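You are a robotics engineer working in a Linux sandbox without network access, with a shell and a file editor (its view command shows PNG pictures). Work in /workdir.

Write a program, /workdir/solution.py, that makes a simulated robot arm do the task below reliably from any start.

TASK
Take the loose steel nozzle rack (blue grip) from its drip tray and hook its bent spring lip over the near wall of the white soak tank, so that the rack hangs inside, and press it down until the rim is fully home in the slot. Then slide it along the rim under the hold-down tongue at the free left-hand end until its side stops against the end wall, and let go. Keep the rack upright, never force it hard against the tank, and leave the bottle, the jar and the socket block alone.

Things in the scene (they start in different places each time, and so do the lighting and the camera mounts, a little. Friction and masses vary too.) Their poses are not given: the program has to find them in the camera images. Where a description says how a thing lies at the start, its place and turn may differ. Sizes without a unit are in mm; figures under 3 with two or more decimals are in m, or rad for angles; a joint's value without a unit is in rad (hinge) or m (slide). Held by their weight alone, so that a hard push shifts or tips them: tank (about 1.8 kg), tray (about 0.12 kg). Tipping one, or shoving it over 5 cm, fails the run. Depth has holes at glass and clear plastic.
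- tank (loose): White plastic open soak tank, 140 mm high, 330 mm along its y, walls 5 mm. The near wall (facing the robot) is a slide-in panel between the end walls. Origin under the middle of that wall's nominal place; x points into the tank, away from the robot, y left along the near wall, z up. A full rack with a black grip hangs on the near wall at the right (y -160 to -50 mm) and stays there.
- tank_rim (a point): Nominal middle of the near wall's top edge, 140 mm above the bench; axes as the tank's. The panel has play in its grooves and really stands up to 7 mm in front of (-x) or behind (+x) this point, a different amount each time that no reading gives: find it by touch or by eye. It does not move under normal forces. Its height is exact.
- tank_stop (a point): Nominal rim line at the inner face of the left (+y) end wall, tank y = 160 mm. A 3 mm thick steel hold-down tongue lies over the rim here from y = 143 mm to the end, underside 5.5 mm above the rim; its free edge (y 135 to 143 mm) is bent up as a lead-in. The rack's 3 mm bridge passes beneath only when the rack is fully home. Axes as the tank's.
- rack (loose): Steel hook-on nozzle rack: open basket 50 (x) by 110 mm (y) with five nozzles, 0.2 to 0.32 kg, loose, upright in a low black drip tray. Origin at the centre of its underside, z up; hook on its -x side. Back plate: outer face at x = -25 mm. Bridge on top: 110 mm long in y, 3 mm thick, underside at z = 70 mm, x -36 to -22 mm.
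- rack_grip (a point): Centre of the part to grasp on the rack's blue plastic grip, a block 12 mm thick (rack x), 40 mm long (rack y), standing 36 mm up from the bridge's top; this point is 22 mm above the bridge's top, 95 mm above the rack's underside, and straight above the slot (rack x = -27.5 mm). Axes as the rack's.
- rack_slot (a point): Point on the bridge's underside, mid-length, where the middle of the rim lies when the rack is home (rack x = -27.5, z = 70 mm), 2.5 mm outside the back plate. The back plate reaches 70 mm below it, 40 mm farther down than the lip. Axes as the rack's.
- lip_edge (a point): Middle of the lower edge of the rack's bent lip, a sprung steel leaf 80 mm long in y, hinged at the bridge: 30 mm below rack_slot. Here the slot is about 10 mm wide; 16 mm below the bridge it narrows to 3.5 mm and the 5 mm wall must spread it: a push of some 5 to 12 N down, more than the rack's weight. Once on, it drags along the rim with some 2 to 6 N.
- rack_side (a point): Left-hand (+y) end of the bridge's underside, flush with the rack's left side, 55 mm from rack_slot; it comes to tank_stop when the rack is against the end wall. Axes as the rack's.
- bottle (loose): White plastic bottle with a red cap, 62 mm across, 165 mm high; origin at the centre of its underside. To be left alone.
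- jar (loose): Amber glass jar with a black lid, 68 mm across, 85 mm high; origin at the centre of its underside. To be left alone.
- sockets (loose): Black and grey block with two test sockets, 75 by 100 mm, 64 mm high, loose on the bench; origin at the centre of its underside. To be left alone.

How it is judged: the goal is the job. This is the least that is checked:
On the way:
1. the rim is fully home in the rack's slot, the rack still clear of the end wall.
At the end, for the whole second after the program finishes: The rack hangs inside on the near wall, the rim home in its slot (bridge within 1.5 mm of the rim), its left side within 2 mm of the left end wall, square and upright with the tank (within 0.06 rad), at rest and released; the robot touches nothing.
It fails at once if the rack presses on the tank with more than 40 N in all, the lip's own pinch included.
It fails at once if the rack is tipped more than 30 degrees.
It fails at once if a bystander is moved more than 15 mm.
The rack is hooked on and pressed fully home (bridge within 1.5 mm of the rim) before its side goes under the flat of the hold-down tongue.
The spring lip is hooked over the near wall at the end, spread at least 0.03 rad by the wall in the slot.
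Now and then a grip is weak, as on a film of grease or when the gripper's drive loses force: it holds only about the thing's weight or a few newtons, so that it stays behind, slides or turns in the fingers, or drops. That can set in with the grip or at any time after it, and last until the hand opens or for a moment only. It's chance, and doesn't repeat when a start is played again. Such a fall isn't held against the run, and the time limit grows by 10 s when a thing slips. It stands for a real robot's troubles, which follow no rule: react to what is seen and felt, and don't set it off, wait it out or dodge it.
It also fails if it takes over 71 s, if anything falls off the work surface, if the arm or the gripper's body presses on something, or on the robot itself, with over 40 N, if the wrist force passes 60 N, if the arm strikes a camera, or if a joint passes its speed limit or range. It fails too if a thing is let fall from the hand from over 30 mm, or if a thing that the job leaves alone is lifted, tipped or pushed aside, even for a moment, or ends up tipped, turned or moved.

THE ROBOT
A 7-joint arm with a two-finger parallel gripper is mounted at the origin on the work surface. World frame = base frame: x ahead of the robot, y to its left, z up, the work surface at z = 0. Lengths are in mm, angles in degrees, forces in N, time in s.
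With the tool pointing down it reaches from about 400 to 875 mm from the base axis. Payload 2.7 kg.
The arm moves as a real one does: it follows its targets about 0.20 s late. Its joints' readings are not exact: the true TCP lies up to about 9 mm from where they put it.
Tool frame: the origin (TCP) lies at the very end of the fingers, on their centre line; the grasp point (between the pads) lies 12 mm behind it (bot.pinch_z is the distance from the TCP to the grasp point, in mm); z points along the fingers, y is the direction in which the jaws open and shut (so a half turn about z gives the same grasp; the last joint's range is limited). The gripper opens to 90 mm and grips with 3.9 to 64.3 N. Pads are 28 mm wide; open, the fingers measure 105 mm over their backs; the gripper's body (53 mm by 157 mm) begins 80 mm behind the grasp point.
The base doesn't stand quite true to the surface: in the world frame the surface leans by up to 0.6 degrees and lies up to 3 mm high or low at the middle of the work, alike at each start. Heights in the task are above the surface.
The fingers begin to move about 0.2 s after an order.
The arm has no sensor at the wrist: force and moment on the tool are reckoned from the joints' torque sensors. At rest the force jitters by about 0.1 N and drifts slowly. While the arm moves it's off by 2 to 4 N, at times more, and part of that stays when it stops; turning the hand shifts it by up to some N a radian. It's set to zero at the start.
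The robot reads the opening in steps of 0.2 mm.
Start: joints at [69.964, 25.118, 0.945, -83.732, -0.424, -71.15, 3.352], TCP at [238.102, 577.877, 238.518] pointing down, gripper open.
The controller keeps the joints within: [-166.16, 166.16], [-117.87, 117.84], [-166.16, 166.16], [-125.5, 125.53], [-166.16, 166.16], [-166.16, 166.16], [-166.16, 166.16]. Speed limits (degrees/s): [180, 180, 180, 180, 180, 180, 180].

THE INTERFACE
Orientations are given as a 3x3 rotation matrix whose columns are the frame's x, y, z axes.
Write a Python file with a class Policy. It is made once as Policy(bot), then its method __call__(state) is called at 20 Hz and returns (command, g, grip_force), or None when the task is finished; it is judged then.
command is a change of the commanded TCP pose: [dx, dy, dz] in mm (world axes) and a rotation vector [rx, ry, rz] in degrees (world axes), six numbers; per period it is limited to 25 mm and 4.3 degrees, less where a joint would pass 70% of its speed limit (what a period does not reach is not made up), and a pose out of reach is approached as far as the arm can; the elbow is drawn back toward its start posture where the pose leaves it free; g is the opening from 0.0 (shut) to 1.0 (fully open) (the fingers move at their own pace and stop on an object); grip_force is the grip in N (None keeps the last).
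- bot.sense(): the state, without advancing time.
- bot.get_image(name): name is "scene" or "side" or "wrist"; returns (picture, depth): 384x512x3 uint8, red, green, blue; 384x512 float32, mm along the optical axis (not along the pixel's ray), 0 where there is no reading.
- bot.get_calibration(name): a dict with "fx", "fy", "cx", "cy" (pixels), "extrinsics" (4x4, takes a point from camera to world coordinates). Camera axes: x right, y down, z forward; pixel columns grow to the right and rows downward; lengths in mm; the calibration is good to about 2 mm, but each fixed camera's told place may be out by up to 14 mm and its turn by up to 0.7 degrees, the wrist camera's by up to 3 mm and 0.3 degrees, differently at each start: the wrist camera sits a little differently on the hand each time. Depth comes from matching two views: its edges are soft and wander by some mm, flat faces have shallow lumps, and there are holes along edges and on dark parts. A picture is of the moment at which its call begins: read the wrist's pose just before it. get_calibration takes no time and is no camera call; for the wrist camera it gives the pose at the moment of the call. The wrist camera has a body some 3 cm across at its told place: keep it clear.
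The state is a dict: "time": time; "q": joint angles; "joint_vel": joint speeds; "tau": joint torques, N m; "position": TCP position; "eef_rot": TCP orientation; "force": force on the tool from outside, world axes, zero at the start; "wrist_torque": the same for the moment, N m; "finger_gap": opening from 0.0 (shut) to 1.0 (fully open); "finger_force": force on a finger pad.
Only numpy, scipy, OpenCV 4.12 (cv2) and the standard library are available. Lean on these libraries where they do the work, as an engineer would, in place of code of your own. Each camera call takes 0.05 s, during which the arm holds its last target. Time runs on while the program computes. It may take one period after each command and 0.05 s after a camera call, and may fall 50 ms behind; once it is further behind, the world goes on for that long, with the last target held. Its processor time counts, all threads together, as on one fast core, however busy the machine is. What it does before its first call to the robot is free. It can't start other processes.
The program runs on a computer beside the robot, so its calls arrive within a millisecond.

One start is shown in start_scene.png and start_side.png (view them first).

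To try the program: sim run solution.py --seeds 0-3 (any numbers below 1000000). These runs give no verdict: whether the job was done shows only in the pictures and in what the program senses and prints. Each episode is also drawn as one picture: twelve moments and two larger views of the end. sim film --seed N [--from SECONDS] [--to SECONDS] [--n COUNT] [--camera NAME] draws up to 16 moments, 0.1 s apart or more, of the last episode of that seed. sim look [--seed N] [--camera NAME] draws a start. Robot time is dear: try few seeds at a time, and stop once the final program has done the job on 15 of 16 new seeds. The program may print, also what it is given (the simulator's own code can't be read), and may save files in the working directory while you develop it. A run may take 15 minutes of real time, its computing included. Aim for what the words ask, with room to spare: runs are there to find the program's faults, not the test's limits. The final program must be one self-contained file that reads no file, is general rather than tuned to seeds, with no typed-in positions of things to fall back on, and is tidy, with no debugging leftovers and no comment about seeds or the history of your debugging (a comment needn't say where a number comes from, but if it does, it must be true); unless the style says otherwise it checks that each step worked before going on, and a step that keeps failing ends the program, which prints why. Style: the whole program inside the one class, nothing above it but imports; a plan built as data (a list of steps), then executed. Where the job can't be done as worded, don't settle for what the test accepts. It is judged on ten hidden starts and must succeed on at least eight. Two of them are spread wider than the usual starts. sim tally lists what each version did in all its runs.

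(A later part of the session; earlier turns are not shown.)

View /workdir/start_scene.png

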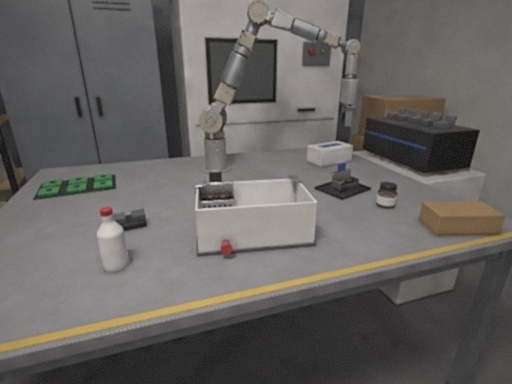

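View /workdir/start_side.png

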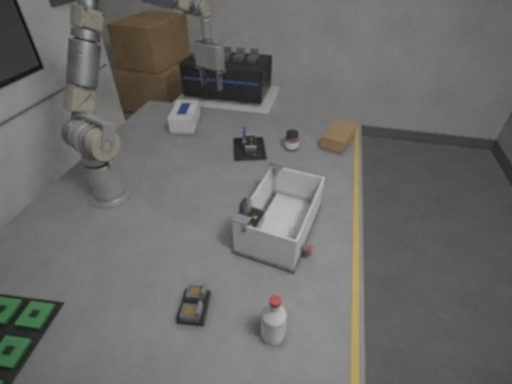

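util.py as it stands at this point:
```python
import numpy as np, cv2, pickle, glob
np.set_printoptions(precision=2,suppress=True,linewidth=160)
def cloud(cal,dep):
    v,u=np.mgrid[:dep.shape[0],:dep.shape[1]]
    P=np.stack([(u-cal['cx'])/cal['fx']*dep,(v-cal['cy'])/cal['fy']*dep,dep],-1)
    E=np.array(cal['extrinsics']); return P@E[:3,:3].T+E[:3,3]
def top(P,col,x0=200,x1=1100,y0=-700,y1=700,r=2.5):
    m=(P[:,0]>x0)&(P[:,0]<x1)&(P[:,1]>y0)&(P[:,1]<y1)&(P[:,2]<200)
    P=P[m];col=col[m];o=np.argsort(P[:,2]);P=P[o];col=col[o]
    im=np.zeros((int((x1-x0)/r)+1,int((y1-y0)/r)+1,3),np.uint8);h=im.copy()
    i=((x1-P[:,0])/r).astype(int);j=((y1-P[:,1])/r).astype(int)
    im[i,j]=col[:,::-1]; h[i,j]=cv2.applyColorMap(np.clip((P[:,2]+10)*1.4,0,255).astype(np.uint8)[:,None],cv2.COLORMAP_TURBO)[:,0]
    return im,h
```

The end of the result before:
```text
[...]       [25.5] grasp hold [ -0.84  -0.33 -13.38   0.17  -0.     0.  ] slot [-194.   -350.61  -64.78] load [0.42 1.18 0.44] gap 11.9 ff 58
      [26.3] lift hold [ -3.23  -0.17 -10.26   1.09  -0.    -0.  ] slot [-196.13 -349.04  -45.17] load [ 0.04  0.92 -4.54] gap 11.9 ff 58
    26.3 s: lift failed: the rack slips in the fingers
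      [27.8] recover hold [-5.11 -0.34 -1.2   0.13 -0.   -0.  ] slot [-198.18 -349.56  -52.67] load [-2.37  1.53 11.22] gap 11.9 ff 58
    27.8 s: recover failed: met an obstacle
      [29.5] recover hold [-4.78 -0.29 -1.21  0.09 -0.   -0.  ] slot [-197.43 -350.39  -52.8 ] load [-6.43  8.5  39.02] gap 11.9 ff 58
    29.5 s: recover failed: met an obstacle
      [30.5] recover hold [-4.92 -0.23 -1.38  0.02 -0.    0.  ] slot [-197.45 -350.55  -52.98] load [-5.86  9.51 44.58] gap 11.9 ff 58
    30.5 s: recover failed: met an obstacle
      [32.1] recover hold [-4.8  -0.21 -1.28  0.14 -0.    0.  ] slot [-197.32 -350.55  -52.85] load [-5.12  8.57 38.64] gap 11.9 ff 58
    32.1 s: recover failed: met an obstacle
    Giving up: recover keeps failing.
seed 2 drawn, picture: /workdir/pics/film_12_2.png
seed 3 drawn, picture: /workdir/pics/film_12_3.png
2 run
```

```bash
cd /workdir; cat > v.py <<'E'
from util import *
import sys
from scipy.spatial.transform import Rotation as Rot
def load(tag): return pickle.load(open(f'data/run_{tag}.pkl','rb'))
def pics(tag,idx=None,crop=(60,290,130,380),sc=1.5,n=5):
    L,S=load(tag);S=[s for s in S if s[1]=='wrist']
    if idx is not None: S=[S[i] for i in idx if i<len(S)]
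    im=[]
    for cur,_,c,r,d,st in S:
        a=cv2.resize(r[crop[0]:crop[1],crop[2]:crop[3],::-1],None,fx=sc,fy=sc,interpolation=cv2.INTER_CUBIC);cv2.putText(a,f'{cur} {st["time"]:.1f}',(4,16),0,.55,(0,255,255),1);im.append(a)
    while len(im)%n: im.append(im[0]*0)
    cv2.imwrite('m.png',np.vstack([np.hstack(im[i:i+n]) for i in range(0,len(im),n)]))
def trace(tag,t0,t1,k=1):
    L,S=load(tag)
    for cur,st,tg,tank,hold,un in L[::k]:
        if t0<=st['time']<=t1:
            H=np.eye(4);H[:3,:3]=st['eef_rot'];H[:3,3]=st['position'];R=tank[:3,:3]
            sl=((H@(hold if hold is not None else np.eye(4)))[:3,3]-tank[:3,3])@R
            print('%.2f %-7s'%(st['time'],cur),'slot',sl,'err',(st['position']-tg[:3,3])@R,'rot',Rot.from_matrix(H[:3,:3]@tg[:3,:3].T).as_rotvec(degrees=True)@R,'F',(st['force']-un)@R,'M',st['wrist_torque']@R,'%.1f %.1f'%(st['finger_gap']*90,st['finger_force']))
E
python3 -c "
from v import *
pics('576_-80',range(2,17));trace('495_26',7.3,10.8,2);print();trace('576_-80',8.6,10.3,2);print();trace('576_-80',16.6,21,3)"
```

View /workdir/m.png

```text
7.35 grasp   slot [-54.83 394.36 -51.05] err [-0.3   0.69  4.05] rot [0.13 0.09 0.01] F [-1.62  0.26  0.51] M [-0.02 -0.13  0.02] 36.0 0.0
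7.45 grasp   slot [-54.86 394.38 -53.13] err [-0.33  0.71  1.96] rot [0.13 0.1  0.01] F [-1.09  0.49  0.44] M [-0.04 -0.09  0.03] 36.0 0.0
7.55 grasp   slot [-54.76 394.47 -53.85] err [-0.24  0.8   1.24] rot [0.15 0.09 0.01] F [-1.42  0.15  0.58] M [ 0.   -0.11  0.02] 36.0 0.0
7.65 grasp   slot [-54.72 394.57 -54.04] err [-0.19  0.9   1.05] rot [0.16 0.08 0.01] F [-0.08 -0.19 -0.05] M [-0.   -0.1   0.02] 36.0 0.0
7.75 grasp   slot [-54.7  394.6  -54.11] err [-0.18  0.93  0.98] rot [0.17 0.07 0.01] F [ 0.02 -0.18 -0.22] M [-0.   -0.08  0.01] 36.0 0.0
7.85 grasp   slot [-54.7  394.57 -54.18] err [-0.18  0.9   0.91] rot [0.17 0.07 0.01] F [-0.04 -0.08 -0.19] M [-0.01 -0.1   0.03] 33.4 0.0
7.95 grasp   slot [-54.63 394.48 -54.24] err [-0.11  0.81  0.86] rot [ 0.16  0.07 -0.  ] F [-0.39 -0.08 -0.1 ] M [ 0.02 -0.08 -0.  ] 23.0 0.0
8.05 grasp   slot [-53.92 393.83 -54.21] err [0.6  0.16 0.88] rot [ 0.13  0.02 -0.06] F [ 0.77  0.87 -2.16] M [ 0.12 -0.61 -0.01] 11.9 58.1
8.15 grasp   slot [-53.88 393.44 -54.37] err [ 0.64 -0.23  0.73] rot [ 0.11  0.02 -0.09] F [ 0.08  0.33 -0.7 ] M [ 0.07 -0.1   0.04] 11.9 58.0
8.25 grasp   slot [-54.08 393.57 -54.36] err [ 0.44 -0.1   0.73] rot [ 0.1   0.02 -0.06] F [ 0.37  0.06 -1.29] M [-0.03 -0.15  0.02] 11.9 58.0
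8.40 lift    slot [-53.25 393.68 -67.62] err [ 0.14  0.13 -1.56] rot [ 0.09  0.02 -0.03] F [ 0.67 -0.11 -1.37] M [-0.04 -0.15  0.01] 11.9 58.0
8.50 lift    slot [-53.31 393.78 -67.6 ] err [ 0.12  0.2  -6.77] rot [ 0.1   0.01 -0.02] F [ 1.03 -0.23 -1.44] M [-0.03 -0.13  0.02] 11.9 58.0
8.60 lift    slot [-53.33 393.78 -67.6 ] err [  0.15   0.18 -12.59] rot [ 0.1   0.01 -0.02] F [ 1.1  -0.19 -1.55] M [-0.01 -0.15 -0.01] 11.9 58.0
8.70 lift    slot [-54.75 391.99 -67.27] err [ -1.18  -1.57 -16.31] rot [-0.2   0.24 -0.01] F [ 1.34  0.51 -1.7 ] M [ 0.29 -0.21  0.02] 11.9 58.0
8.80 lift    slot [-55.99 390.34 -63.63] err [ -2.37  -3.16 -13.29] rot [-0.47  0.44 -0.02] F [ 2.39 -1.81 -4.06] M [ 0.    0.16 -0.09] 11.9 58.0
8.90 lift    slot [-54.72 391.91 -57.34] err [-1.15 -1.64 -7.  ] rot [-0.24  0.25 -0.02] F [ 3.13 -0.46 -3.53] M [ 0.03  0.14 -0.03] 11.9 58.0
9.00 lift    slot [-53.85 393.09 -52.97] err [-0.31 -0.51 -2.62] rot [-0.06  0.1  -0.01] F [ 2.81 -0.32 -3.73] M [ 0.01  0.16 -0.01] 11.9 58.0
9.10 recover slot [-55.   393.12 -41.08] err [0. 0. 0.] rot [ 0.02  0.04 -0.01] F [ 2.34 -0.1  -3.29] M [-0.01  0.11  0.02] 11.9 21.1
9.25 recover slot [-54.92 393.24 -40.2 ] err [0.08 0.11 0.88] rot [ 0.04  0.01 -0.01] F [ 2.46 -0.91 -4.3 ] M [ 0.03  0.14 -0.04] 11.9 58.0
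9.35 recover slot [-54.9  393.26 -40.14] err [0.1  0.13 0.94] rot [ 0.05  0.01 -0.01] F [ 2.33 -0.85 -4.31] M [ 0.02  0.15 -0.06] 11.9 58.0
9.45 recover slot [-54.91 393.26 -40.15] err [0.09 0.14 0.93] rot [ 0.05  0.01 -0.01] F [ 2.21 -0.95 -4.29] M [ 0.01  0.16 -0.05] 11.9 58.0
9.55 recover slot [-55.9  393.38 -42.3 ] err [0.09 0.13 1.85] rot [ 0.05  0.01 -0.01] F [ 2.2  -0.99 -4.19] M [ 0.02  0.16 -0.05] 11.9 58.0
9.70 recover slot [-55.92 393.4  -42.3 ] err [0.02 0.18 7.12] rot [ 0.05  0.01 -0.01] F [ 2.21 -0.99 -4.13] M [-0.    0.14 -0.05] 11.9 58.0
9.80 recover slot [-55.92 393.38 -42.3 ] err [-0.02  0.19 12.39] rot [ 0.05  0.01 -0.01] F [ 2.27 -1.01 -4.1 ] M [ 0.02  0.14 -0.07] 11.9 58.0
9.90 recover slot [-54.4  395.33 -42.3 ] err [ 1.46  2.11 13.31] rot [ 0.38 -0.24 -0.01] F [ 2.27 -1.59 -5.33] M [ 0.07  0.24 -0.1 ] 11.9 58.0
10.00 recover slot [-53.3  396.81 -44.02] err [ 2.55  3.56 11.6 ] rot [ 0.62 -0.42  0.01] F [ 2.29 -1.55 -3.89] M [ 0.09  0.11 -0.12] 11.9 58.0
10.10 recover slot [-54.33 395.48 -48.36] err [1.53 2.25 7.25] rot [ 0.42 -0.26  0.01] F [ 2.72 -1.26 -4.79] M [ 0.01  0.23 -0.06] 11.9 58.0
10.25 recover slot [-55.58 394.09 -52.09] err [0.58 1.05 3.92] rot [ 0.21 -0.09  0.01] F [ 2.52 -1.91 -4.7 ] M [ 0.04  0.21 -0.1 ] 11.9 58.0
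10.35 recover slot [-55.76 393.87 -53.28] err [0.39 0.84 4.73] rot [ 0.16 -0.05  0.  ] F [ 2.58 -1.34 -4.67] M [ 0.02  0.21 -0.07] 11.9 58.0
10.45 recover slot [-55.84 393.75 -54.56] err [0.29 0.74 6.13] rot [ 0.14 -0.03  0.  ] F [ 2.71 -1.56 -4.43] M [ 0.03  0.2  -0.09] 11.9 58.0
10.55 recover slot [-55.81 393.59 -55.81] err [0.3  0.59 7.7 ] rot [ 0.12 -0.02  0.  ] F [ 0.98 -5.29 10.2 ] M [-0.38  0.46 -0.11] 11.9 58.0
10.65 recover slot [-55.46 394.03 -55.85] err [0. 0. 0.] rot [ 0.19 -0.07  0.  ] F [-0.59 -6.24 16.81] M [-0.78  1.01 -0.11] 11.9 58.0
10.75 recover slot [-55.44 394.04 -55.86] err [ 0.02  0.   -0.01] rot [ 0.19 -0.07 -0.  ] F [-1.54 -7.4  20.77] M [-1.02  1.21 -0.11] 11.9 58.0

8.65 grasp   slot [-195.52 -351.03  -46.45] err [0.18 0.41 5.91] rot [-0.08  0.03 -0.  ] F [-0.73 -1.69 -3.  ] M [-0.   -0.02 -0.01] 36.0 0.0
8.75 grasp   slot [-195.61 -350.95  -49.42] err [0.09 0.49 2.93] rot [-0.07  0.05 -0.  ] F [-1.7  -0.77 -2.61] M [ 0.03  0.06 -0.07] 36.0 0.0
8.85 grasp   slot [-195.56 -350.99  -50.74] err [0.14 0.45 1.62] rot [-0.07  0.04 -0.  ] F [-1.41 -0.92 -2.62] M [ 0.03  0.05 -0.07] 36.0 0.0
8.95 grasp   slot [-195.49 -351.07  -51.27] err [0.21 0.37 1.09] rot [-0.09  0.03 -0.  ] F [0.04 0.1  0.11] M [ 0.03  0.04 -0.04] 36.0 0.0
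9.05 grasp   slot [-195.52 -351.04  -51.73] err [0.17 0.4  0.62] rot [-0.07  0.05 -0.  ] F [ 0.04  0.2  -0.19] M [ 0.04  0.06 -0.06] 36.0 0.0
9.15 grasp   slot [-195.59 -350.97  -52.16] err [0.1  0.47 0.19] rot [-0.05  0.07 -0.  ] F [-0.07 -0.05  0.2 ] M [ 0.02  0.08 -0.06] 36.0 0.0
9.25 grasp   slot [-195.66 -350.89  -52.55] err [ 0.03  0.56 -0.19] rot [-0.02  0.1  -0.  ] F [-0.28 -0.03  0.43] M [ 0.01  0.08 -0.06] 28.5 0.0
9.35 grasp   slot [-195.75 -350.82  -52.94] err [-0.06  0.63 -0.59] rot [ 0.    0.12 -0.  ] F [-0.59  0.14  0.18] M [ 0.03  0.09 -0.08] 17.0 0.0
9.45 grasp   slot [-195.56 -350.85  -53.08] err [ 0.13  0.59 -0.72] rot [0.01 0.12 0.01] F [-0.85  1.81  6.6 ] M [ 0.47  0.21 -0.06] 11.9 58.0
9.55 grasp   slot [-195.49 -351.01  -53.08] err [ 0.21  0.44 -0.72] rot [0.   0.14 0.02] F [-2.    4.34 13.8 ] M [ 0.94  0.44 -0.03] 11.9 58.0
9.65 lift    slot [-196.06 -352.04  -64.68] err [ 0.31  0.24 -1.33] rot [-0.01  0.15  0.04] F [-1.88  3.25  9.83] M [ 0.75  0.46 -0.  ] 11.9 58.0
9.80 lift    slot [-196.06 -352.12  -64.68] err [ 0.34  0.13 -5.38] rot [-0.01  0.15  0.04] F [-0.97  1.75  8.38] M [ 0.45  0.24 -0.  ] 11.9 58.0
9.90 lift    slot [-196.08 -352.07  -64.64] err [  0.36   0.13 -11.17] rot [-0.01  0.14  0.01] F [-0.32 -0.35 -1.34] M [-0.03  0.1  -0.07] 11.9 58.0
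10.00 lift    slot [-196.19 -351.82  -62.88] err [  0.29   0.34 -14.64] rot [-0.02  0.11 -0.  ] F [ 0.26 -0.22 -2.46] M [-0.02  0.06 -0.04] 11.9 58.0
10.10 recover slot [-197.83 -350.09  -58.41] err [-0.74  0.77  2.42] rot [ 0.14  0.25 -0.01] F [ 0.16  0.7  -2.86] M [ 0.11  0.09 -0.04] 11.9 58.0
10.20 recover slot [-197.63 -350.24  -56.35] err [-0.56  0.64  4.48] rot [ 0.06  0.17 -0.01] F [ 0.07 -0.62 -2.15] M [-0.    0.08 -0.01] 11.9 58.0
10.30 recover slot [-196.72 -350.64  -56.5 ] err [0.33 0.25 4.33] rot [-0.02  0.07 -0.  ] F [-0.21 -0.78 -2.27] M [-0.01  0.1  -0.05] 11.9 58.0

16.66 grasp   slot [-195.09 -350.43  -51.19] err [0.25 0.34 1.15] rot [-0.09  0.01 -0.01] F [-0.22  0.07 -0.09] M [-0.16  0.12 -0.04] 36.0 0.0
16.81 grasp   slot [-195.05 -350.46  -51.29] err [0.29 0.31 1.06] rot [-0.1   0.01  0.01] F [-0.43 -0.05 -0.24] M [-0.17  0.12 -0.04] 36.0 0.0
16.96 grasp   slot [-195.07 -350.43  -51.37] err [0.27 0.34 0.97] rot [-0.1   0.01  0.03] F [-0.48  0.19 -0.1 ] M [-0.13  0.12 -0.04] 23.0 0.0
17.11 grasp   slot [-195.33 -350.43  -51.56] err [0.01 0.34 0.79] rot [-0.1   0.03  0.04] F [-0.06 -0.36 -1.8 ] M [-0.23  0.13 -0.04] 11.9 57.9
17.26 grasp   slot [-195.33 -350.38  -51.57] err [0.01 0.39 0.78] rot [-0.1   0.03  0.04] F [ 0.11  0.14 -0.65] M [-0.17  0.1  -0.04] 11.9 24.5
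17.46 lift    slot [-195.72 -350.86  -64.84] err [ 0.17  0.47 -3.93] rot [-0.08  0.02  0.01] F [-1.08  0.48  0.59] M [-0.13  0.36 -0.03] 11.9 5.9
17.61 lift    slot [-195.74 -350.88  -64.84] err [  0.22   0.38 -12.6 ] rot [-0.08  0.04  0.02] F [ 0.27 -0.17 -0.35] M [-0.24  0.11 -0.03] 11.9 5.9
17.76 lift    slot [-198.09 -347.94  -62.25] err [ -2.01   3.18 -14.67] rot [0.36 0.41 0.02] F [ 1.35  1.11 -1.56] M [-0.09 -0.15 -0.01] 12.2 5.9
17.91 lift    slot [-197.12 -349.36  -53.14] err [-1.07  1.82 -5.56] rot [0.14 0.26 0.03] F [ 0.31  1.65 -1.62] M [-0.    0.16 -0.  ] 11.9 5.9
18.06 lift    slot [-196.22 -350.31  -48.59] err [-0.2   0.9  -1.02] rot [-0.03  0.1   0.02] F [-0.1   0.81 -2.07] M [-0.04  0.18 -0.01] 11.9 5.9
18.26 recover slot [-198.83 -349.2   -51.86] err [ 0.13 -0.13  0.78] rot [-0.07  0.05  0.  ] F [ 0.68  0.23 -1.38] M [-0.1   0.14  0.05] 11.9 5.9
18.41 recover slot [-198.74 -349.28  -51.46] err [ 0.21 -0.2   1.18] rot [-0.1   0.02 -0.02] F [ 1.13 -0.13 -1.34] M [-0.12  0.1   0.06] 11.9 5.9
18.56 recover slot [-199.02 -349.03  -52.54] err [ 0.24 -0.24  1.61] rot [-0.12  0.01 -0.04] F [ 1.23 -0.18 -1.56] M [-0.11  0.1   0.07] 11.9 5.9
18.76 recover slot [-199.02 -349.03  -52.48] err [ 0.22 -0.22  4.72] rot [-0.12  0.01 -0.05] F [ 1.3   0.05 -1.59] M [-0.1   0.1   0.05] 11.9 5.9
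18.91 recover slot [-198.26 -348.88  -52.53] err [ 0.94 -0.03  9.06] rot [-0.14 -0.02  0.04] F [ 0.98  0.59 -0.32] M [-0.02  0.17  0.06] 11.9 5.9
19.06 recover slot [-196.92 -350.24  -53.32] err [ 2.17 -1.26 11.34] rot [-0.44 -0.29  0.05] F [0.62 0.02 0.23] M [-0.12  0.17  0.03] 11.9 5.9
19.21 recover slot [-197.43 -349.72  -58.  ] err [ 1.67 -0.76  6.91] rot [-0.38 -0.23  0.05] F [ 1.37 -0.14  0.26] M [-0.18 -0.    0.01] 11.9 5.9
19.36 recover slot [-198.03 -349.09  -61.79] err [ 1.12 -0.18  3.1 ] rot [-0.24 -0.1   0.05] F [ 1.25 -0.57  1.49] M [-0.26 -0.15 -0.01] 12.2 5.9
19.56 recover slot [-195.17 -350.07  -44.3 ] err [ 0.33 -0.16  1.45] rot [-0.16 -0.02 -0.01] F [ 1.72 -0.81  1.11] M [-0.26 -0.23  0.03] 12.2 5.9
19.71 recover slot [-195.46 -349.84  -44.74] err [0.04 0.07 1.01] rot [-0.12  0.02 -0.01] F [ 0.84 -0.56  0.76] M [-0.24  0.01  0.  ] 14.8 0.3
19.86 recover slot [-195.74 -349.55  -45.09] err [-0.24  0.36  0.66] rot [-0.08  0.05 -0.01] F [ 1.06 -0.31  0.49] M [-0.21  0.03  0.03] 31.2 0.0
20.01 recover slot [-195.76 -349.56  -45.1 ] err [-0.26  0.35  0.65] rot [-0.08  0.06 -0.02] F [ 1.08 -0.2   0.68] M [-0.2   0.03  0.02] 47.5 0.0
20.16 recover slot [-195.75 -349.55  -45.1 ] err [-0.25  0.35 -0.22] rot [-0.08  0.06 -0.02] F [ 1.   -0.24  0.58] M [-0.23  0.04  0.03] 49.9 0.0
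20.31 recover slot [-195.09 -349.11  -45.16] err [  0.5    0.71 -12.  ] rot [-0.06  0.03  0.03] F [ 0.18 -0.27  0.15] M [-0.19  0.06 -0.03] 49.9 0.0
20.46 recover slot [-197.29 -346.55  -44.09] err [ -1.53   3.1  -32.68] rot [0.35 0.39 0.02] F [ 0.43  0.4  -3.33] M [-0.05  0.06 -0.01] 49.9 0.0
20.61 recover slot [-196.86 -346.75  -26.96] err [ -0.89   2.69 -42.73] rot [ 0.35  0.34 -0.01] F [ 1.55 -0.02 -1.42] M [-0.14 -0.03  0.03] 49.9 0.0
20.76 recover slot [-195.65 -348.38   -0.44] err [  0.54   0.84 -44.14] rot [ 0.07  0.1  -0.01] F [-0.61 -0.45 -1.71] M [-0.13  0.09 -0.06] 49.9 0.0
20.91 recover slot [-196.34 -348.88   26.66] err [  0.04   0.15 -41.13] rot [ 0.01  0.08 -0.08] F [ 2.06  0.59 -2.4 ] M [-0.02 -0.07  0.05] 49.9 0.0
```

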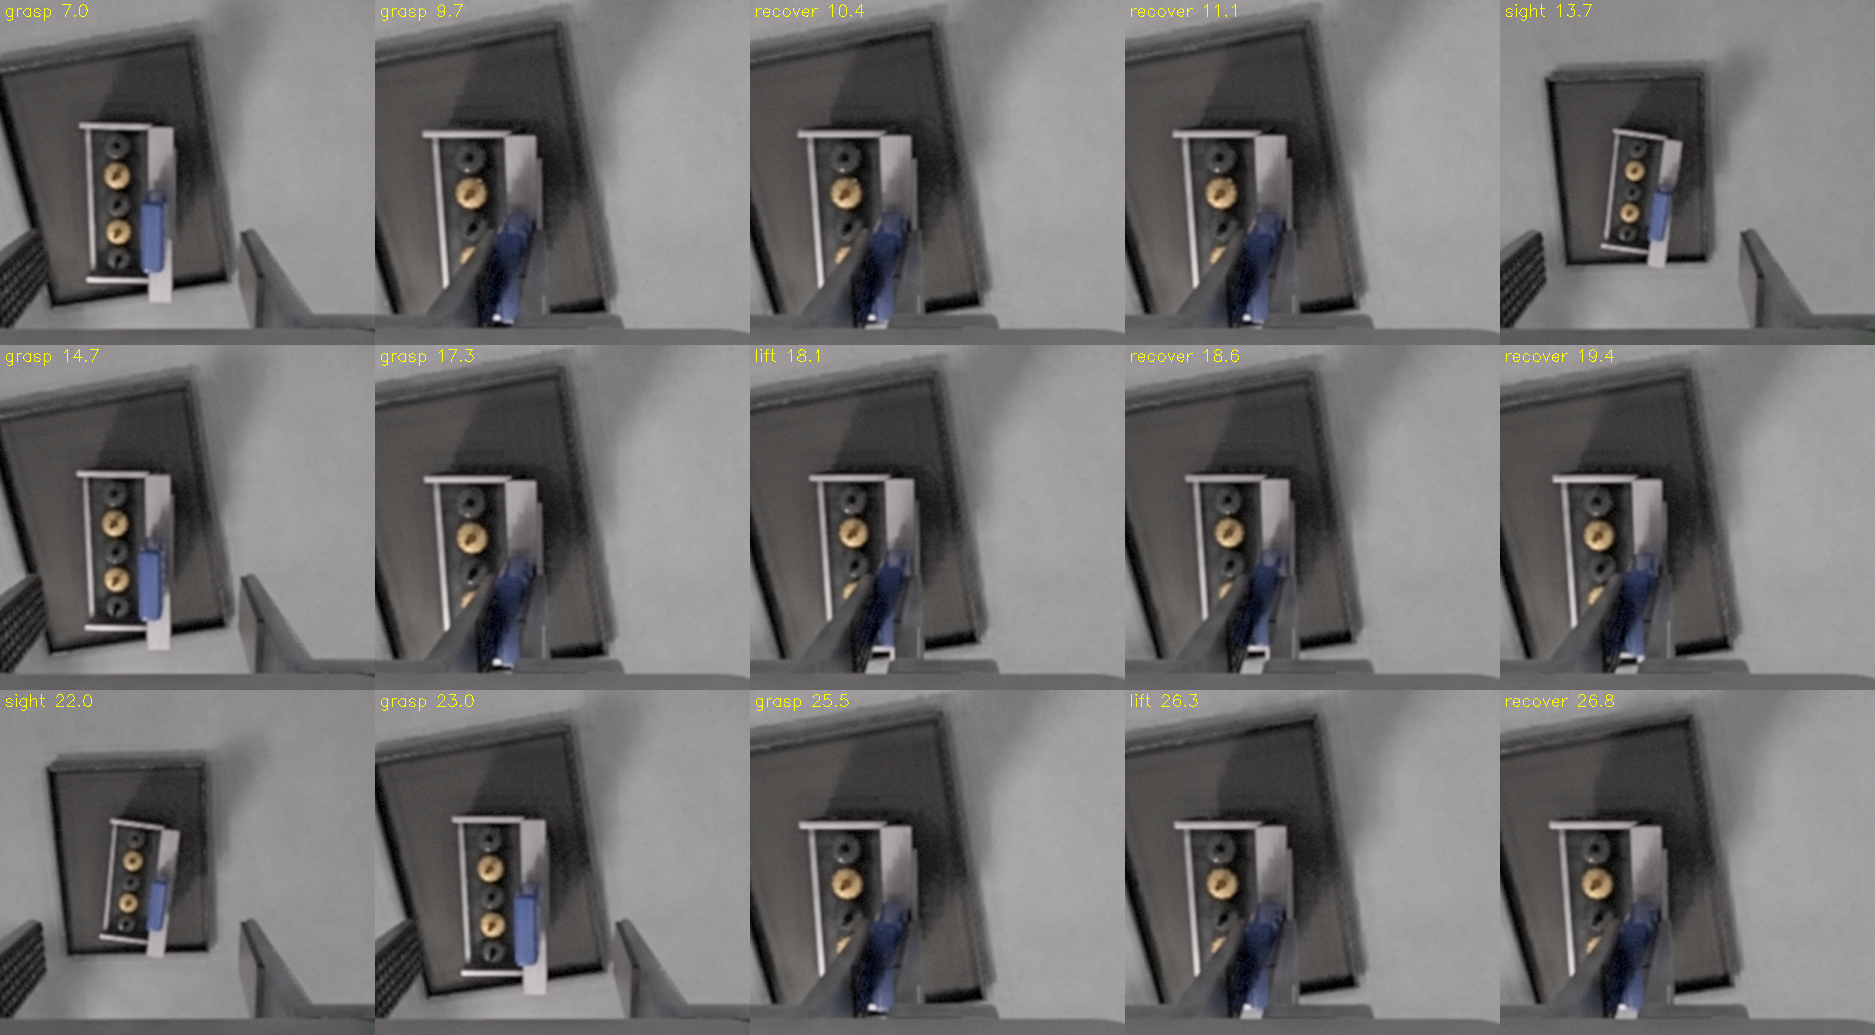

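```bash
cd /workdir; python3 -c "
from v import *
trace('495_26',10.4,13.8,1);print();trace('576_-80',27.3,30,2)
L,S=load('495_26')
print([(round(l[1]['time'],2),round(l[1]['finger_force'],1)) for l in L if 8.9<l[1]['time']<9.4])
for l in L[::2]:
  if 8.3<l[1]['time']<10.6: print('%.2f'%l[1]['time'],l[1]['q'],l[1]['tau'])
"
```

```text
10.40 recover slot [-55.81 393.8  -53.87] err [0.34 0.79 5.43] rot [ 0.15 -0.04  0.  ] F [ 2.41 -1.54 -4.3 ] M [ 0.04  0.18 -0.11] 11.9 58.0
10.45 recover slot [-55.84 393.75 -54.56] err [0.29 0.74 6.13] rot [ 0.14 -0.03  0.  ] F [ 2.71 -1.56 -4.43] M [ 0.03  0.2  -0.09] 11.9 58.0
10.50 recover slot [-55.86 393.72 -55.42] err [0.26 0.72 6.7 ] rot [ 0.14 -0.02  0.  ] F [ 2.11 -1.82 -4.7 ] M [ 0.06  0.19 -0.12] 11.9 58.0
10.55 recover slot [-55.81 393.59 -55.81] err [0.3  0.59 7.7 ] rot [ 0.12 -0.02  0.  ] F [ 0.98 -5.29 10.2 ] M [-0.38  0.46 -0.11] 11.9 58.0
10.60 recover slot [-55.71 393.68 -55.8 ] err [0.39 0.69 9.01] rot [ 0.14 -0.04 -0.  ] F [ 0.34 -5.89  9.82] M [-0.5   0.62 -0.11] 11.9 58.0
10.65 recover slot [-55.46 394.03 -55.85] err [0. 0. 0.] rot [ 0.19 -0.07  0.  ] F [-0.59 -6.24 16.81] M [-0.78  1.01 -0.11] 11.9 58.0
10.70 recover slot [-55.45 394.04 -55.86] err [ 0.01  0.01 -0.02] rot [ 0.19 -0.07  0.  ] F [-1.44 -7.27 20.83] M [-1.02  1.21 -0.07] 11.9 58.0
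10.75 recover slot [-55.44 394.04 -55.86] err [ 0.02  0.   -0.01] rot [ 0.19 -0.07 -0.  ] F [-1.54 -7.4  20.77] M [-1.02  1.21 -0.11] 11.9 58.0
10.80 recover slot [-55.46 394.06 -55.87] err [ 0.    0.02 -0.03] rot [ 0.19 -0.07  0.  ] F [-1.56 -7.44 20.98] M [-1.02  1.22 -0.11] 11.9 58.0
10.85 recover slot [-55.46 394.05 -55.87] err [ 0.    0.02 -0.02] rot [ 0.19 -0.07  0.  ] F [-1.53 -7.52 20.87] M [-1.04  1.19 -0.11] 11.9 58.0
10.90 recover slot [-55.46 394.04 -55.88] err [ 0.    0.01 -0.04] rot [ 0.19 -0.07  0.  ] F [-1.52 -7.49 20.88] M [-1.03  1.22 -0.09] 11.9 58.0
10.95 recover slot [-55.49 394.02 -55.87] err [-0.03 -0.01 -0.02] rot [ 0.18 -0.07  0.  ] F [-0.63 -6.01 19.2 ] M [-0.68  0.99 -0.11] 11.9 58.0
11.00 recover slot [-55.52 394.03 -55.86] err [-0.06 -0.   -0.01] rot [ 0.18 -0.06  0.  ] F [-0.23 -5.33 18.68] M [-0.52  0.9  -0.12] 11.9 58.0
11.05 recover slot [-55.54 394.13 -55.84] err [-0.07 -0.02  0.21] rot [ 0.18 -0.06  0.  ] F [ 0.03 -4.84 18.22] M [-0.41  0.83 -0.12] 11.9 58.0
11.15 recover slot [-55.56 394.13 -55.85] err [-0.09 -0.01  0.85] rot [ 0.17 -0.05  0.  ] F [ 0.46 -4.67 14.54] M [-0.38  0.74 -0.11] 11.9 58.0
11.20 recover slot [-55.57 394.13 -55.85] err [-0.1  -0.01  1.82] rot [ 0.17 -0.05  0.  ] F [ 0.46 -4.52 14.66] M [-0.36  0.75 -0.13] 11.9 58.0
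11.25 recover slot [-55.55 394.14 -55.83] err [-0.1   0.    3.05] rot [ 0.17 -0.05  0.  ] F [ 0.39 -4.57 14.53] M [-0.35  0.72 -0.12] 11.9 58.0
11.30 recover slot [-55.55 394.14 -55.82] err [-0.11  0.01  4.43] rot [ 0.17 -0.06  0.  ] F [ 0.43 -4.6  14.65] M [-0.37  0.73 -0.12] 11.9 58.0
11.35 recover slot [-55.57 394.14 -55.83] err [-0.14  0.02  5.89] rot [ 0.17 -0.05  0.  ] F [ 0.5  -4.62 14.69] M [-0.36  0.74 -0.13] 11.9 58.0
11.40 recover slot [-55.55 394.13 -55.83] err [-0.13  0.02  7.35] rot [ 0.17 -0.06  0.  ] F [ 0.53 -4.61 14.61] M [-0.35  0.72 -0.13] 11.9 58.0
11.45 recover slot [-55.55 394.14 -55.83] err [-0.15  0.04  8.72] rot [ 0.17 -0.05  0.  ] F [ 0.45 -4.72 14.56] M [-0.37  0.72 -0.13] 11.9 58.0
11.50 recover slot [-55.5  394.12 -55.85] err [-0.11  0.02  9.91] rot [ 0.16 -0.05 -0.  ] F [-0.31 -5.66 20.6 ] M [-0.54  0.92 -0.12] 11.9 58.0
11.55 recover slot [-55.5  394.14 -55.87] err [-0.11  0.05 10.86] rot [ 0.16 -0.05  0.  ] F [-1.25 -6.36 26.38] M [-0.68  1.14 -0.13] 11.9 58.0
11.60 recover slot [-55.43 394.14 -55.88] err [-0.05  0.05 11.5 ] rot [ 0.16 -0.06  0.  ] F [-3.12 -8.61 31.78] M [-1.2   1.57 -0.11] 11.9 58.0
11.65 recover slot [-55.44 394.13 -55.91] err [0. 0. 0.] rot [ 0.16 -0.06  0.  ] F [ -4.65 -10.41  36.84] M [-1.57  1.88 -0.11] 11.9 58.0
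11.70 recover slot [-55.42 394.14 -55.91] err [0.02 0.   0.  ] rot [ 0.16 -0.06  0.  ] F [ -5.53 -11.32  39.36] M [-1.75  2.1  -0.11] 11.9 58.0
11.75 recover slot [-55.43 394.14 -55.91] err [0.01 0.01 0.  ] rot [ 0.16 -0.06  0.  ] F [ -5.47 -11.31  39.39] M [-1.75  2.1  -0.11] 11.9 58.0
11.80 recover slot [-55.42 394.14 -55.91] err [0.02 0.01 0.01] rot [ 0.16 -0.06  0.  ] F [ -5.6  -11.19  39.39] M [-1.74  2.07 -0.11] 11.9 58.0
11.85 recover slot [-55.26 394.37 -55.88] err [0.18 0.24 0.03] rot [ 0.18 -0.07 -0.  ] F [-2.77 -8.26 33.22] M [-1.26  1.62 -0.18] 11.9 58.0
11.90 recover slot [-55.18 394.5  -55.88] err [0.26 0.37 0.04] rot [ 0.19 -0.08 -0.  ] F [-2.09 -7.67 26.8 ] M [-1.07  1.38 -0.2 ] 11.9 58.0
11.95 recover slot [-55.2  394.52 -55.86] err [0.24 0.38 0.06] rot [ 0.19 -0.08 -0.  ] F [-1.55 -6.82 25.32] M [-0.89  1.28 -0.2 ] 11.9 58.0
12.00 recover slot [-55.21 394.51 -55.86] err [0.22 0.37 0.06] rot [ 0.18 -0.07 -0.  ] F [-0.72 -6.   22.38] M [-0.71  1.12 -0.2 ] 11.9 58.0
12.05 recover slot [-55.06 394.4  -55.88] err [0.22 0.37 0.31] rot [ 0.18 -0.07 -0.  ] F [-0.29 -5.51 21.01] M [-0.6   1.01 -0.2 ] 11.9 58.0
12.15 recover slot [-55.1  394.41 -55.89] err [0.17 0.38 0.93] rot [ 0.18 -0.06 -0.  ] F [ 0.04 -4.83 19.44] M [-0.45  0.94 -0.19] 11.9 58.0
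12.20 recover slot [-55.1  394.4  -55.89] err [0.16 0.37 1.89] rot [ 0.18 -0.06 -0.  ] F [ 0.02 -4.79 19.22] M [-0.43  0.93 -0.22] 11.9 58.0
12.25 recover slot [-55.09 394.4  -55.9 ] err [0.16 0.38 3.08] rot [ 0.18 -0.06 -0.  ] F [ 0.13 -4.78 19.21] M [-0.46  0.91 -0.21] 11.9 58.0
12.30 recover slot [-55.1  394.41 -55.89] err [0.14 0.4  4.45] rot [ 0.18 -0.06 -0.  ] F [ 0.08 -4.77 19.22] M [-0.45  0.92 -0.21] 11.9 58.0
12.35 recover slot [-55.09 394.39 -55.9 ] err [0.14 0.39 5.89] rot [ 0.17 -0.06 -0.  ] F [ 0.2  -4.84 19.19] M [-0.45  0.93 -0.2 ] 11.9 58.0
12.40 recover slot [-55.09 394.39 -55.9 ] err [0.13 0.39 7.32] rot [ 0.17 -0.06 -0.  ] F [ 0.14 -4.84 19.23] M [-0.44  0.92 -0.2 ] 11.9 58.0
12.45 recover slot [-55.1 394.4 -55.9] err [0.11 0.4  8.69] rot [ 0.18 -0.06 -0.  ] F [ 0.11 -4.83 19.15] M [-0.45  0.92 -0.21] 11.9 58.0
12.50 recover slot [-55.1 394.4 -55.9] err [0.1  0.41 9.88] rot [ 0.18 -0.06 -0.  ] F [ 0.12 -4.9  19.13] M [-0.44  0.91 -0.2 ] 11.9 58.0
12.55 recover slot [-55.   394.47 -55.9 ] err [ 0.19  0.49 10.84] rot [ 0.19 -0.08 -0.  ] F [-0.89 -6.68 21.45] M [-0.84  1.17 -0.18] 11.9 58.0
12.60 recover slot [-54.96 394.46 -55.94] err [ 0.22  0.48 11.44] rot [ 0.18 -0.07 -0.  ] F [-2.67 -8.34 29.97] M [-1.17  1.53 -0.18] 11.9 58.0
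12.65 recover slot [-54.92 394.47 -55.94] err [ 0.26  0.49 11.66] rot [ 0.19 -0.08 -0.  ] F [ -4.39 -10.32  34.7 ] M [-1.57  1.91 -0.18] 11.9 58.0
12.70 recover slot [-54.88 394.55 -55.95] err [0. 0. 0.] rot [ 0.2  -0.08 -0.  ] F [ -5.14 -10.9   37.09] M [-1.58  1.99 -0.21] 11.9 58.0
12.75 recover slot [-54.41 395.16 -55.98] err [ 0.46  0.6  -0.03] rot [ 0.29 -0.16 -0.  ] F [-4.12 -9.07 38.9 ] M [-1.6   1.95 -0.27] 11.9 58.1
12.80 recover slot [-54.4  395.19 -55.98] err [ 0.47  0.64 -0.03] rot [ 0.3  -0.16 -0.01] F [-4.37 -9.25 38.77] M [-1.59  1.94 -0.3 ] 11.9 58.1
12.85 recover slot [-54.39 395.19 -55.99] err [ 0.48  0.63 -0.04] rot [ 0.3  -0.16 -0.01] F [-4.53 -9.55 38.29] M [-1.64  1.94 -0.28] 11.9 58.1
12.90 recover slot [-54.36 395.27 -55.95] err [0.51 0.71 0.  ] rot [ 0.29 -0.16 -0.  ] F [-2.76 -7.9  29.73] M [-1.3   1.55 -0.24] 11.9 58.0
12.95 recover slot [-54.41 395.24 -55.93] err [0.46 0.69 0.02] rot [ 0.28 -0.14 -0.  ] F [-1.23 -6.27 24.55] M [-0.92  1.23 -0.22] 11.9 58.0
13.00 recover slot [-54.45 395.24 -55.91] err [0.43 0.69 0.04] rot [ 0.27 -0.13 -0.  ] F [-0.41 -4.9  20.7 ] M [-0.6   1.03 -0.24] 11.9 58.0
13.05 recover slot [-54.48 395.24 -55.89] err [0.39 0.68 0.05] rot [ 0.26 -0.12 -0.  ] F [ 0.19 -3.84 18.  ] M [-0.42  0.89 -0.22] 11.9 58.0
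13.10 recover slot [-55.06 395.15 -55.84] err [0.37 0.66 0.26] rot [ 0.25 -0.12 -0.  ] F [ 0.53 -3.35 16.49] M [-0.27  0.79 -0.25] 11.9 58.0
13.20 recover slot [-55.07 395.14 -55.81] err [0.35 0.65 0.93] rot [ 0.25 -0.11 -0.  ] F [ 0.81 -2.75 14.58] M [-0.12  0.66 -0.25] 11.9 58.0
13.25 recover slot [-55.09 395.15 -55.83] err [0.33 0.67 1.88] rot [ 0.25 -0.11 -0.  ] F [ 0.79 -2.7  14.53] M [-0.11  0.67 -0.23] 11.9 58.0
13.30 recover slot [-55.1  395.16 -55.82] err [0.31 0.68 3.1 ] rot [ 0.25 -0.11 -0.  ] F [ 0.82 -2.72 14.45] M [-0.1   0.67 -0.25] 11.9 58.0
13.35 recover slot [-55.09 395.16 -55.82] err [0.3  0.69 4.47] rot [ 0.25 -0.11 -0.  ] F [ 0.84 -2.78 14.33] M [-0.11  0.65 -0.25] 11.9 58.0
13.40 recover slot [-55.1  395.16 -55.81] err [0.28 0.69 5.93] rot [ 0.25 -0.11 -0.  ] F [ 0.88 -2.77 14.53] M [-0.1   0.64 -0.24] 11.9 58.0
13.45 recover slot [-55.08 395.15 -55.81] err [0.29 0.7  7.39] rot [ 0.25 -0.11 -0.  ] F [ 0.79 -2.79 14.41] M [-0.11  0.66 -0.24] 11.9 58.0
13.50 recover slot [-55.08 395.13 -55.82] err [0.28 0.69 8.75] rot [ 0.25 -0.11 -0.  ] F [ 0.88 -2.75 14.43] M [-0.11  0.66 -0.23] 11.9 58.0
13.55 recover slot [-55.07 395.16 -55.83] err [0.28 0.72 9.95] rot [ 0.25 -0.11 -0.  ] F [ 0.51 -3.06 16.59] M [-0.17  0.7  -0.24] 11.9 58.0
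13.60 recover slot [-55.02 395.17 -55.86] err [ 0.32  0.73 10.88] rot [ 0.24 -0.11 -0.  ] F [-0.7  -4.87 25.28] M [-0.6   1.05 -0.23] 11.9 58.0
13.65 recover slot [-54.94 395.18 -55.88] err [ 0.39  0.74 11.5 ] rot [ 0.25 -0.12 -0.  ] F [-1.7  -6.54 29.69] M [-0.99  1.39 -0.23] 11.9 58.0
13.70 recover slot [-54.89 395.2  -55.88] err [ 0.44  0.76 11.73] rot [ 0.25 -0.12 -0.  ] F [-2.92 -8.37 34.67] M [-1.38  1.71 -0.22] 11.9 58.0
13.75 recover slot [-54.87 395.2  -55.9 ] err [ 0.46  0.76 11.71] rot [ 0.25 -0.13 -0.01] F [-4.18 -9.75 38.6 ] M [-1.67  1.97 -0.22] 11.9 58.0

27.36 recover slot [-197.78 -349.44  -48.64] err [ 0.14 -0.34  4.18] rot [-0.17 -0.1  -0.12] F [-0.59 -1.56 -4.08] M [-0.14  0.13 -0.03] 11.9 58.0
27.51 recover slot [-198.11 -349.55  -50.64] err [-0.2  -0.43  3.62] rot [-0.16 -0.01 -0.08] F [-1.14 -0.94 -4.08] M [-0.09  0.18 -0.05] 11.9 58.0
27.61 recover slot [-198.16 -349.53  -51.48] err [-0.27 -0.4   5.17] rot [-0.15  0.   -0.08] F [-0.93 -1.18 -4.42] M [-0.07  0.15 -0.05] 11.9 58.0
27.71 recover slot [-198.19 -349.57  -52.63] err [-0.32 -0.41  6.81] rot [-0.15  0.01 -0.08] F [-1.02 -0.39  4.76] M [ 0.29  0.22 -0.03] 11.9 58.0
27.81 recover slot [-198.18 -349.56  -52.67] err [0. 0. 0.] rot [-0.14  0.02 -0.08] F [-3.89  3.77 17.79] M [ 1.06  0.72 -0.05] 11.9 58.0
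27.91 recover slot [-198.19 -349.56  -52.7 ] err [-0.01 -0.   -0.02] rot [-0.13  0.03 -0.08] F [-4.47  4.89 23.16] M [ 1.31  0.85 -0.05] 11.9 58.0
28.01 recover slot [-198.18 -349.55  -52.69] err [ 0.01  0.01 -0.01] rot [-0.14  0.02 -0.08] F [-4.45  4.93 23.1 ] M [ 1.31  0.84 -0.04] 11.9 58.0
28.11 recover slot [-198.18 -349.56  -52.7 ] err [ 0.    0.01 -0.03] rot [-0.13  0.02 -0.08] F [-4.45  4.91 23.11] M [ 1.33  0.85 -0.05] 11.9 58.0
28.21 recover slot [-197.78 -349.51  -52.73] err [-0.01 -0.   -0.01] rot [-0.14  0.03 -0.08] F [-4.48  4.86 23.14] M [ 1.31  0.84 -0.04] 11.9 58.0
28.36 recover slot [-197.77 -349.49  -52.73] err [-0.01  0.01  0.06] rot [-0.13  0.03 -0.08] F [-3.77  3.83 21.95] M [ 1.07  0.68 -0.03] 11.9 58.0
28.46 recover slot [-197.78 -349.5   -52.73] err [-0.01  0.    0.12] rot [-0.13  0.03 -0.08] F [-3.64  3.83 21.88] M [ 1.09  0.69 -0.03] 11.9 58.0
28.56 recover slot [-197.79 -349.5   -52.74] err [-0.02  0.01  0.13] rot [-0.13  0.03 -0.08] F [-3.73  3.8  21.92] M [ 1.06  0.68 -0.03] 11.9 58.0
28.66 recover slot [-197.78 -349.49  -52.73] err [-0.02  0.02  0.14] rot [-0.13  0.03 -0.08] F [-3.66  3.79 21.88] M [ 1.08  0.68 -0.04] 11.9 58.0
28.76 recover slot [-197.78 -349.5   -52.73] err [-0.01  0.01  0.14] rot [-0.13  0.03 -0.08] F [-3.69  3.84 21.94] M [ 1.07  0.68 -0.03] 11.9 58.0
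28.91 recover slot [-197.87 -349.55  -52.7 ] err [-0.03  0.01  0.9 ] rot [-0.13  0.03 -0.08] F [-3.63  3.82 21.84] M [ 1.07  0.69 -0.03] 11.9 58.0
29.01 recover slot [-197.86 -349.55  -52.7 ] err [-0.03  0.03  2.85] rot [-0.13  0.03 -0.08] F [-3.67  3.84 21.84] M [ 1.08  0.66 -0.02] 11.9 58.0
29.11 recover slot [-197.85 -349.55  -52.7 ] err [-0.04  0.05  5.46] rot [-0.13  0.03 -0.08] F [-3.56  3.91 21.95] M [ 1.08  0.68 -0.03] 11.9 58.0
29.21 recover slot [-197.87 -349.55  -52.71] err [-0.09  0.08  8.18] rot [-0.13  0.03 -0.08] F [-3.75  3.87 21.87] M [ 1.08  0.67 -0.04] 11.9 58.0
29.31 recover slot [-197.82 -349.56  -52.69] err [-0.06  0.08 10.55] rot [-0.14  0.02 -0.08] F [-5.21  6.2  24.39] M [ 1.59  1.   -0.03] 11.9 58.0
29.41 recover slot [-197.56 -350.16  -52.75] err [ 0.2  -0.5  11.92] rot [-0.22 -0.01 -0.05] F [-6.18  8.82 39.61] M [2.23 1.32 0.11] 11.9 58.0
29.51 recover slot [-197.32 -350.63  -52.8 ] err [ 0.11 -0.23 -0.01] rot [-0.29 -0.05 -0.02] F [-6.94 10.9  47.21] M [2.71 1.56 0.07] 11.9 58.0
29.61 recover slot [-197.32 -350.64  -52.81] err [ 0.11 -0.25 -0.01] rot [-0.29 -0.05 -0.02] F [-6.59 10.36 46.23] M [2.58 1.52 0.09] 11.9 58.0
29.71 recover slot [-197.33 -350.63  -52.75] err [ 0.1  -0.24  0.04] rot [-0.27 -0.03 -0.02] F [-3.97  5.96 34.53] M [1.65 0.97 0.1 ] 11.9 58.0
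29.81 recover slot [-197.33 -350.62  -52.74] err [ 0.1  -0.23  0.06] rot [-0.26 -0.01 -0.02] F [-2.69  3.09 27.  ] M [1.02 0.67 0.08] 11.9 58.0
29.96 recover slot [-197.5  -350.52  -52.9 ] err [ 0.05 -0.21  0.94] rot [-0.25 -0.   -0.02] F [-1.94  1.53 22.82] M [0.65 0.5  0.09] 11.9 58.0
[(8.95, 58.0), (9.0, 58.0), (9.05, 24.7), (9.1, 21.1), (9.2, 58.0), (9.25, 58.0), (9.3, 58.0), (9.35, 58.0)]
8.40 [ 39.27  37.04   1.77 -85.94  -0.55 -57.18 -43.06] [  5.37 -21.77  -7.92   5.77   0.45   1.21  -0.32]
8.50 [ 39.28  37.04   1.77 -85.93  -0.55 -57.18 -43.06] [  5.62 -25.8   -7.69   6.87   0.44   0.56  -0.32]
8.60 [ 39.28  37.04   1.78 -85.93  -0.55 -57.18 -43.06] [  5.51 -37.38  -7.48  10.61   0.45  -1.8   -0.34]
8.70 [ 39.28  37.02   1.78 -85.92  -0.55 -57.6  -43.06] [  5.26 -50.55  -7.05  15.93   0.4   -2.1   -0.35]
8.80 [ 39.28  36.79   1.78 -85.77  -0.55 -58.3  -43.06] [  6.48 -51.65  -5.45  17.97   0.48  -1.26  -0.46]
8.90 [ 39.28  36.42   1.78 -85.45  -0.55 -58.69 -43.05] [  5.83 -47.96  -5.26  15.89   0.49  -1.45  -0.37]
9.00 [ 39.28  36.16   1.78 -85.25  -0.55 -58.92 -43.06] [  5.3  -47.56  -4.96  15.98   0.43  -1.42  -0.33]
9.10 [ 39.28  36.03   1.78 -85.17  -0.55 -59.03 -43.06] [  4.47 -47.87  -4.82  16.18   0.41  -1.39  -0.3 ]
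9.25 [ 39.28  35.97   1.78 -85.15  -0.55 -59.08 -43.06] [  4.3  -48.88  -3.91  16.79   0.36  -1.26  -0.36]
9.35 [ 39.28  35.97   1.78 -85.14  -0.55 -59.08 -43.06] [  3.89 -49.07  -3.51  16.6    0.36  -1.09  -0.37]
9.45 [ 39.28  35.97   1.78 -85.14  -0.55 -59.08 -43.06] [  3.49 -49.12  -3.09  16.51   0.35  -0.89  -0.38]
9.55 [ 39.28  35.97   1.78 -85.14  -0.55 -59.08 -43.06] [  3.11 -49.21  -2.7   16.47   0.35  -0.77  -0.42]
9.70 [ 39.28  35.97   1.78 -85.14  -0.55 -59.08 -43.06] [  2.49 -47.47  -2.13  15.78   0.36  -0.29  -0.43]
9.80 [ 39.28  35.97   1.78 -85.14  -0.55 -59.08 -43.06] [  2.27 -37.79  -1.92  12.69   0.34   1.7   -0.43]
9.90 [ 39.28  35.97   1.78 -85.14  -0.55 -58.66 -43.06] [  2.52 -23.38  -1.69   8.09   0.2    1.6   -0.49]
10.00 [ 39.28  36.08   1.78 -85.21  -0.55 -58.19 -43.08] [  2.45 -22.3   -1.48   5.95   0.25   1.43  -0.45]
10.10 [ 39.28  36.32   1.78 -85.44  -0.55 -57.97 -43.08] [  2.24 -25.14  -1.47   7.22   0.29   1.52  -0.36]
10.25 [ 39.28  36.57   1.78 -85.62  -0.55 -57.8  -43.08] [  2.18 -25.32  -1.19   7.23   0.24   1.55  -0.4 ]
10.35 [ 39.28  36.66   1.78 -85.66  -0.55 -57.74 -43.08] [  1.9  -24.7   -1.28   6.83   0.2    1.52  -0.34]
10.45 [ 39.28  36.74   1.78 -85.72  -0.55 -57.64 -43.08] [  2.04 -24.08  -1.15   6.67   0.2    1.54  -0.37]
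10.55 [ 39.28  36.82   1.77 -85.76  -0.56 -57.54 -43.08] [  1.93 -18.7   -1.27   5.24   0.16   2.43  -0.36]
```

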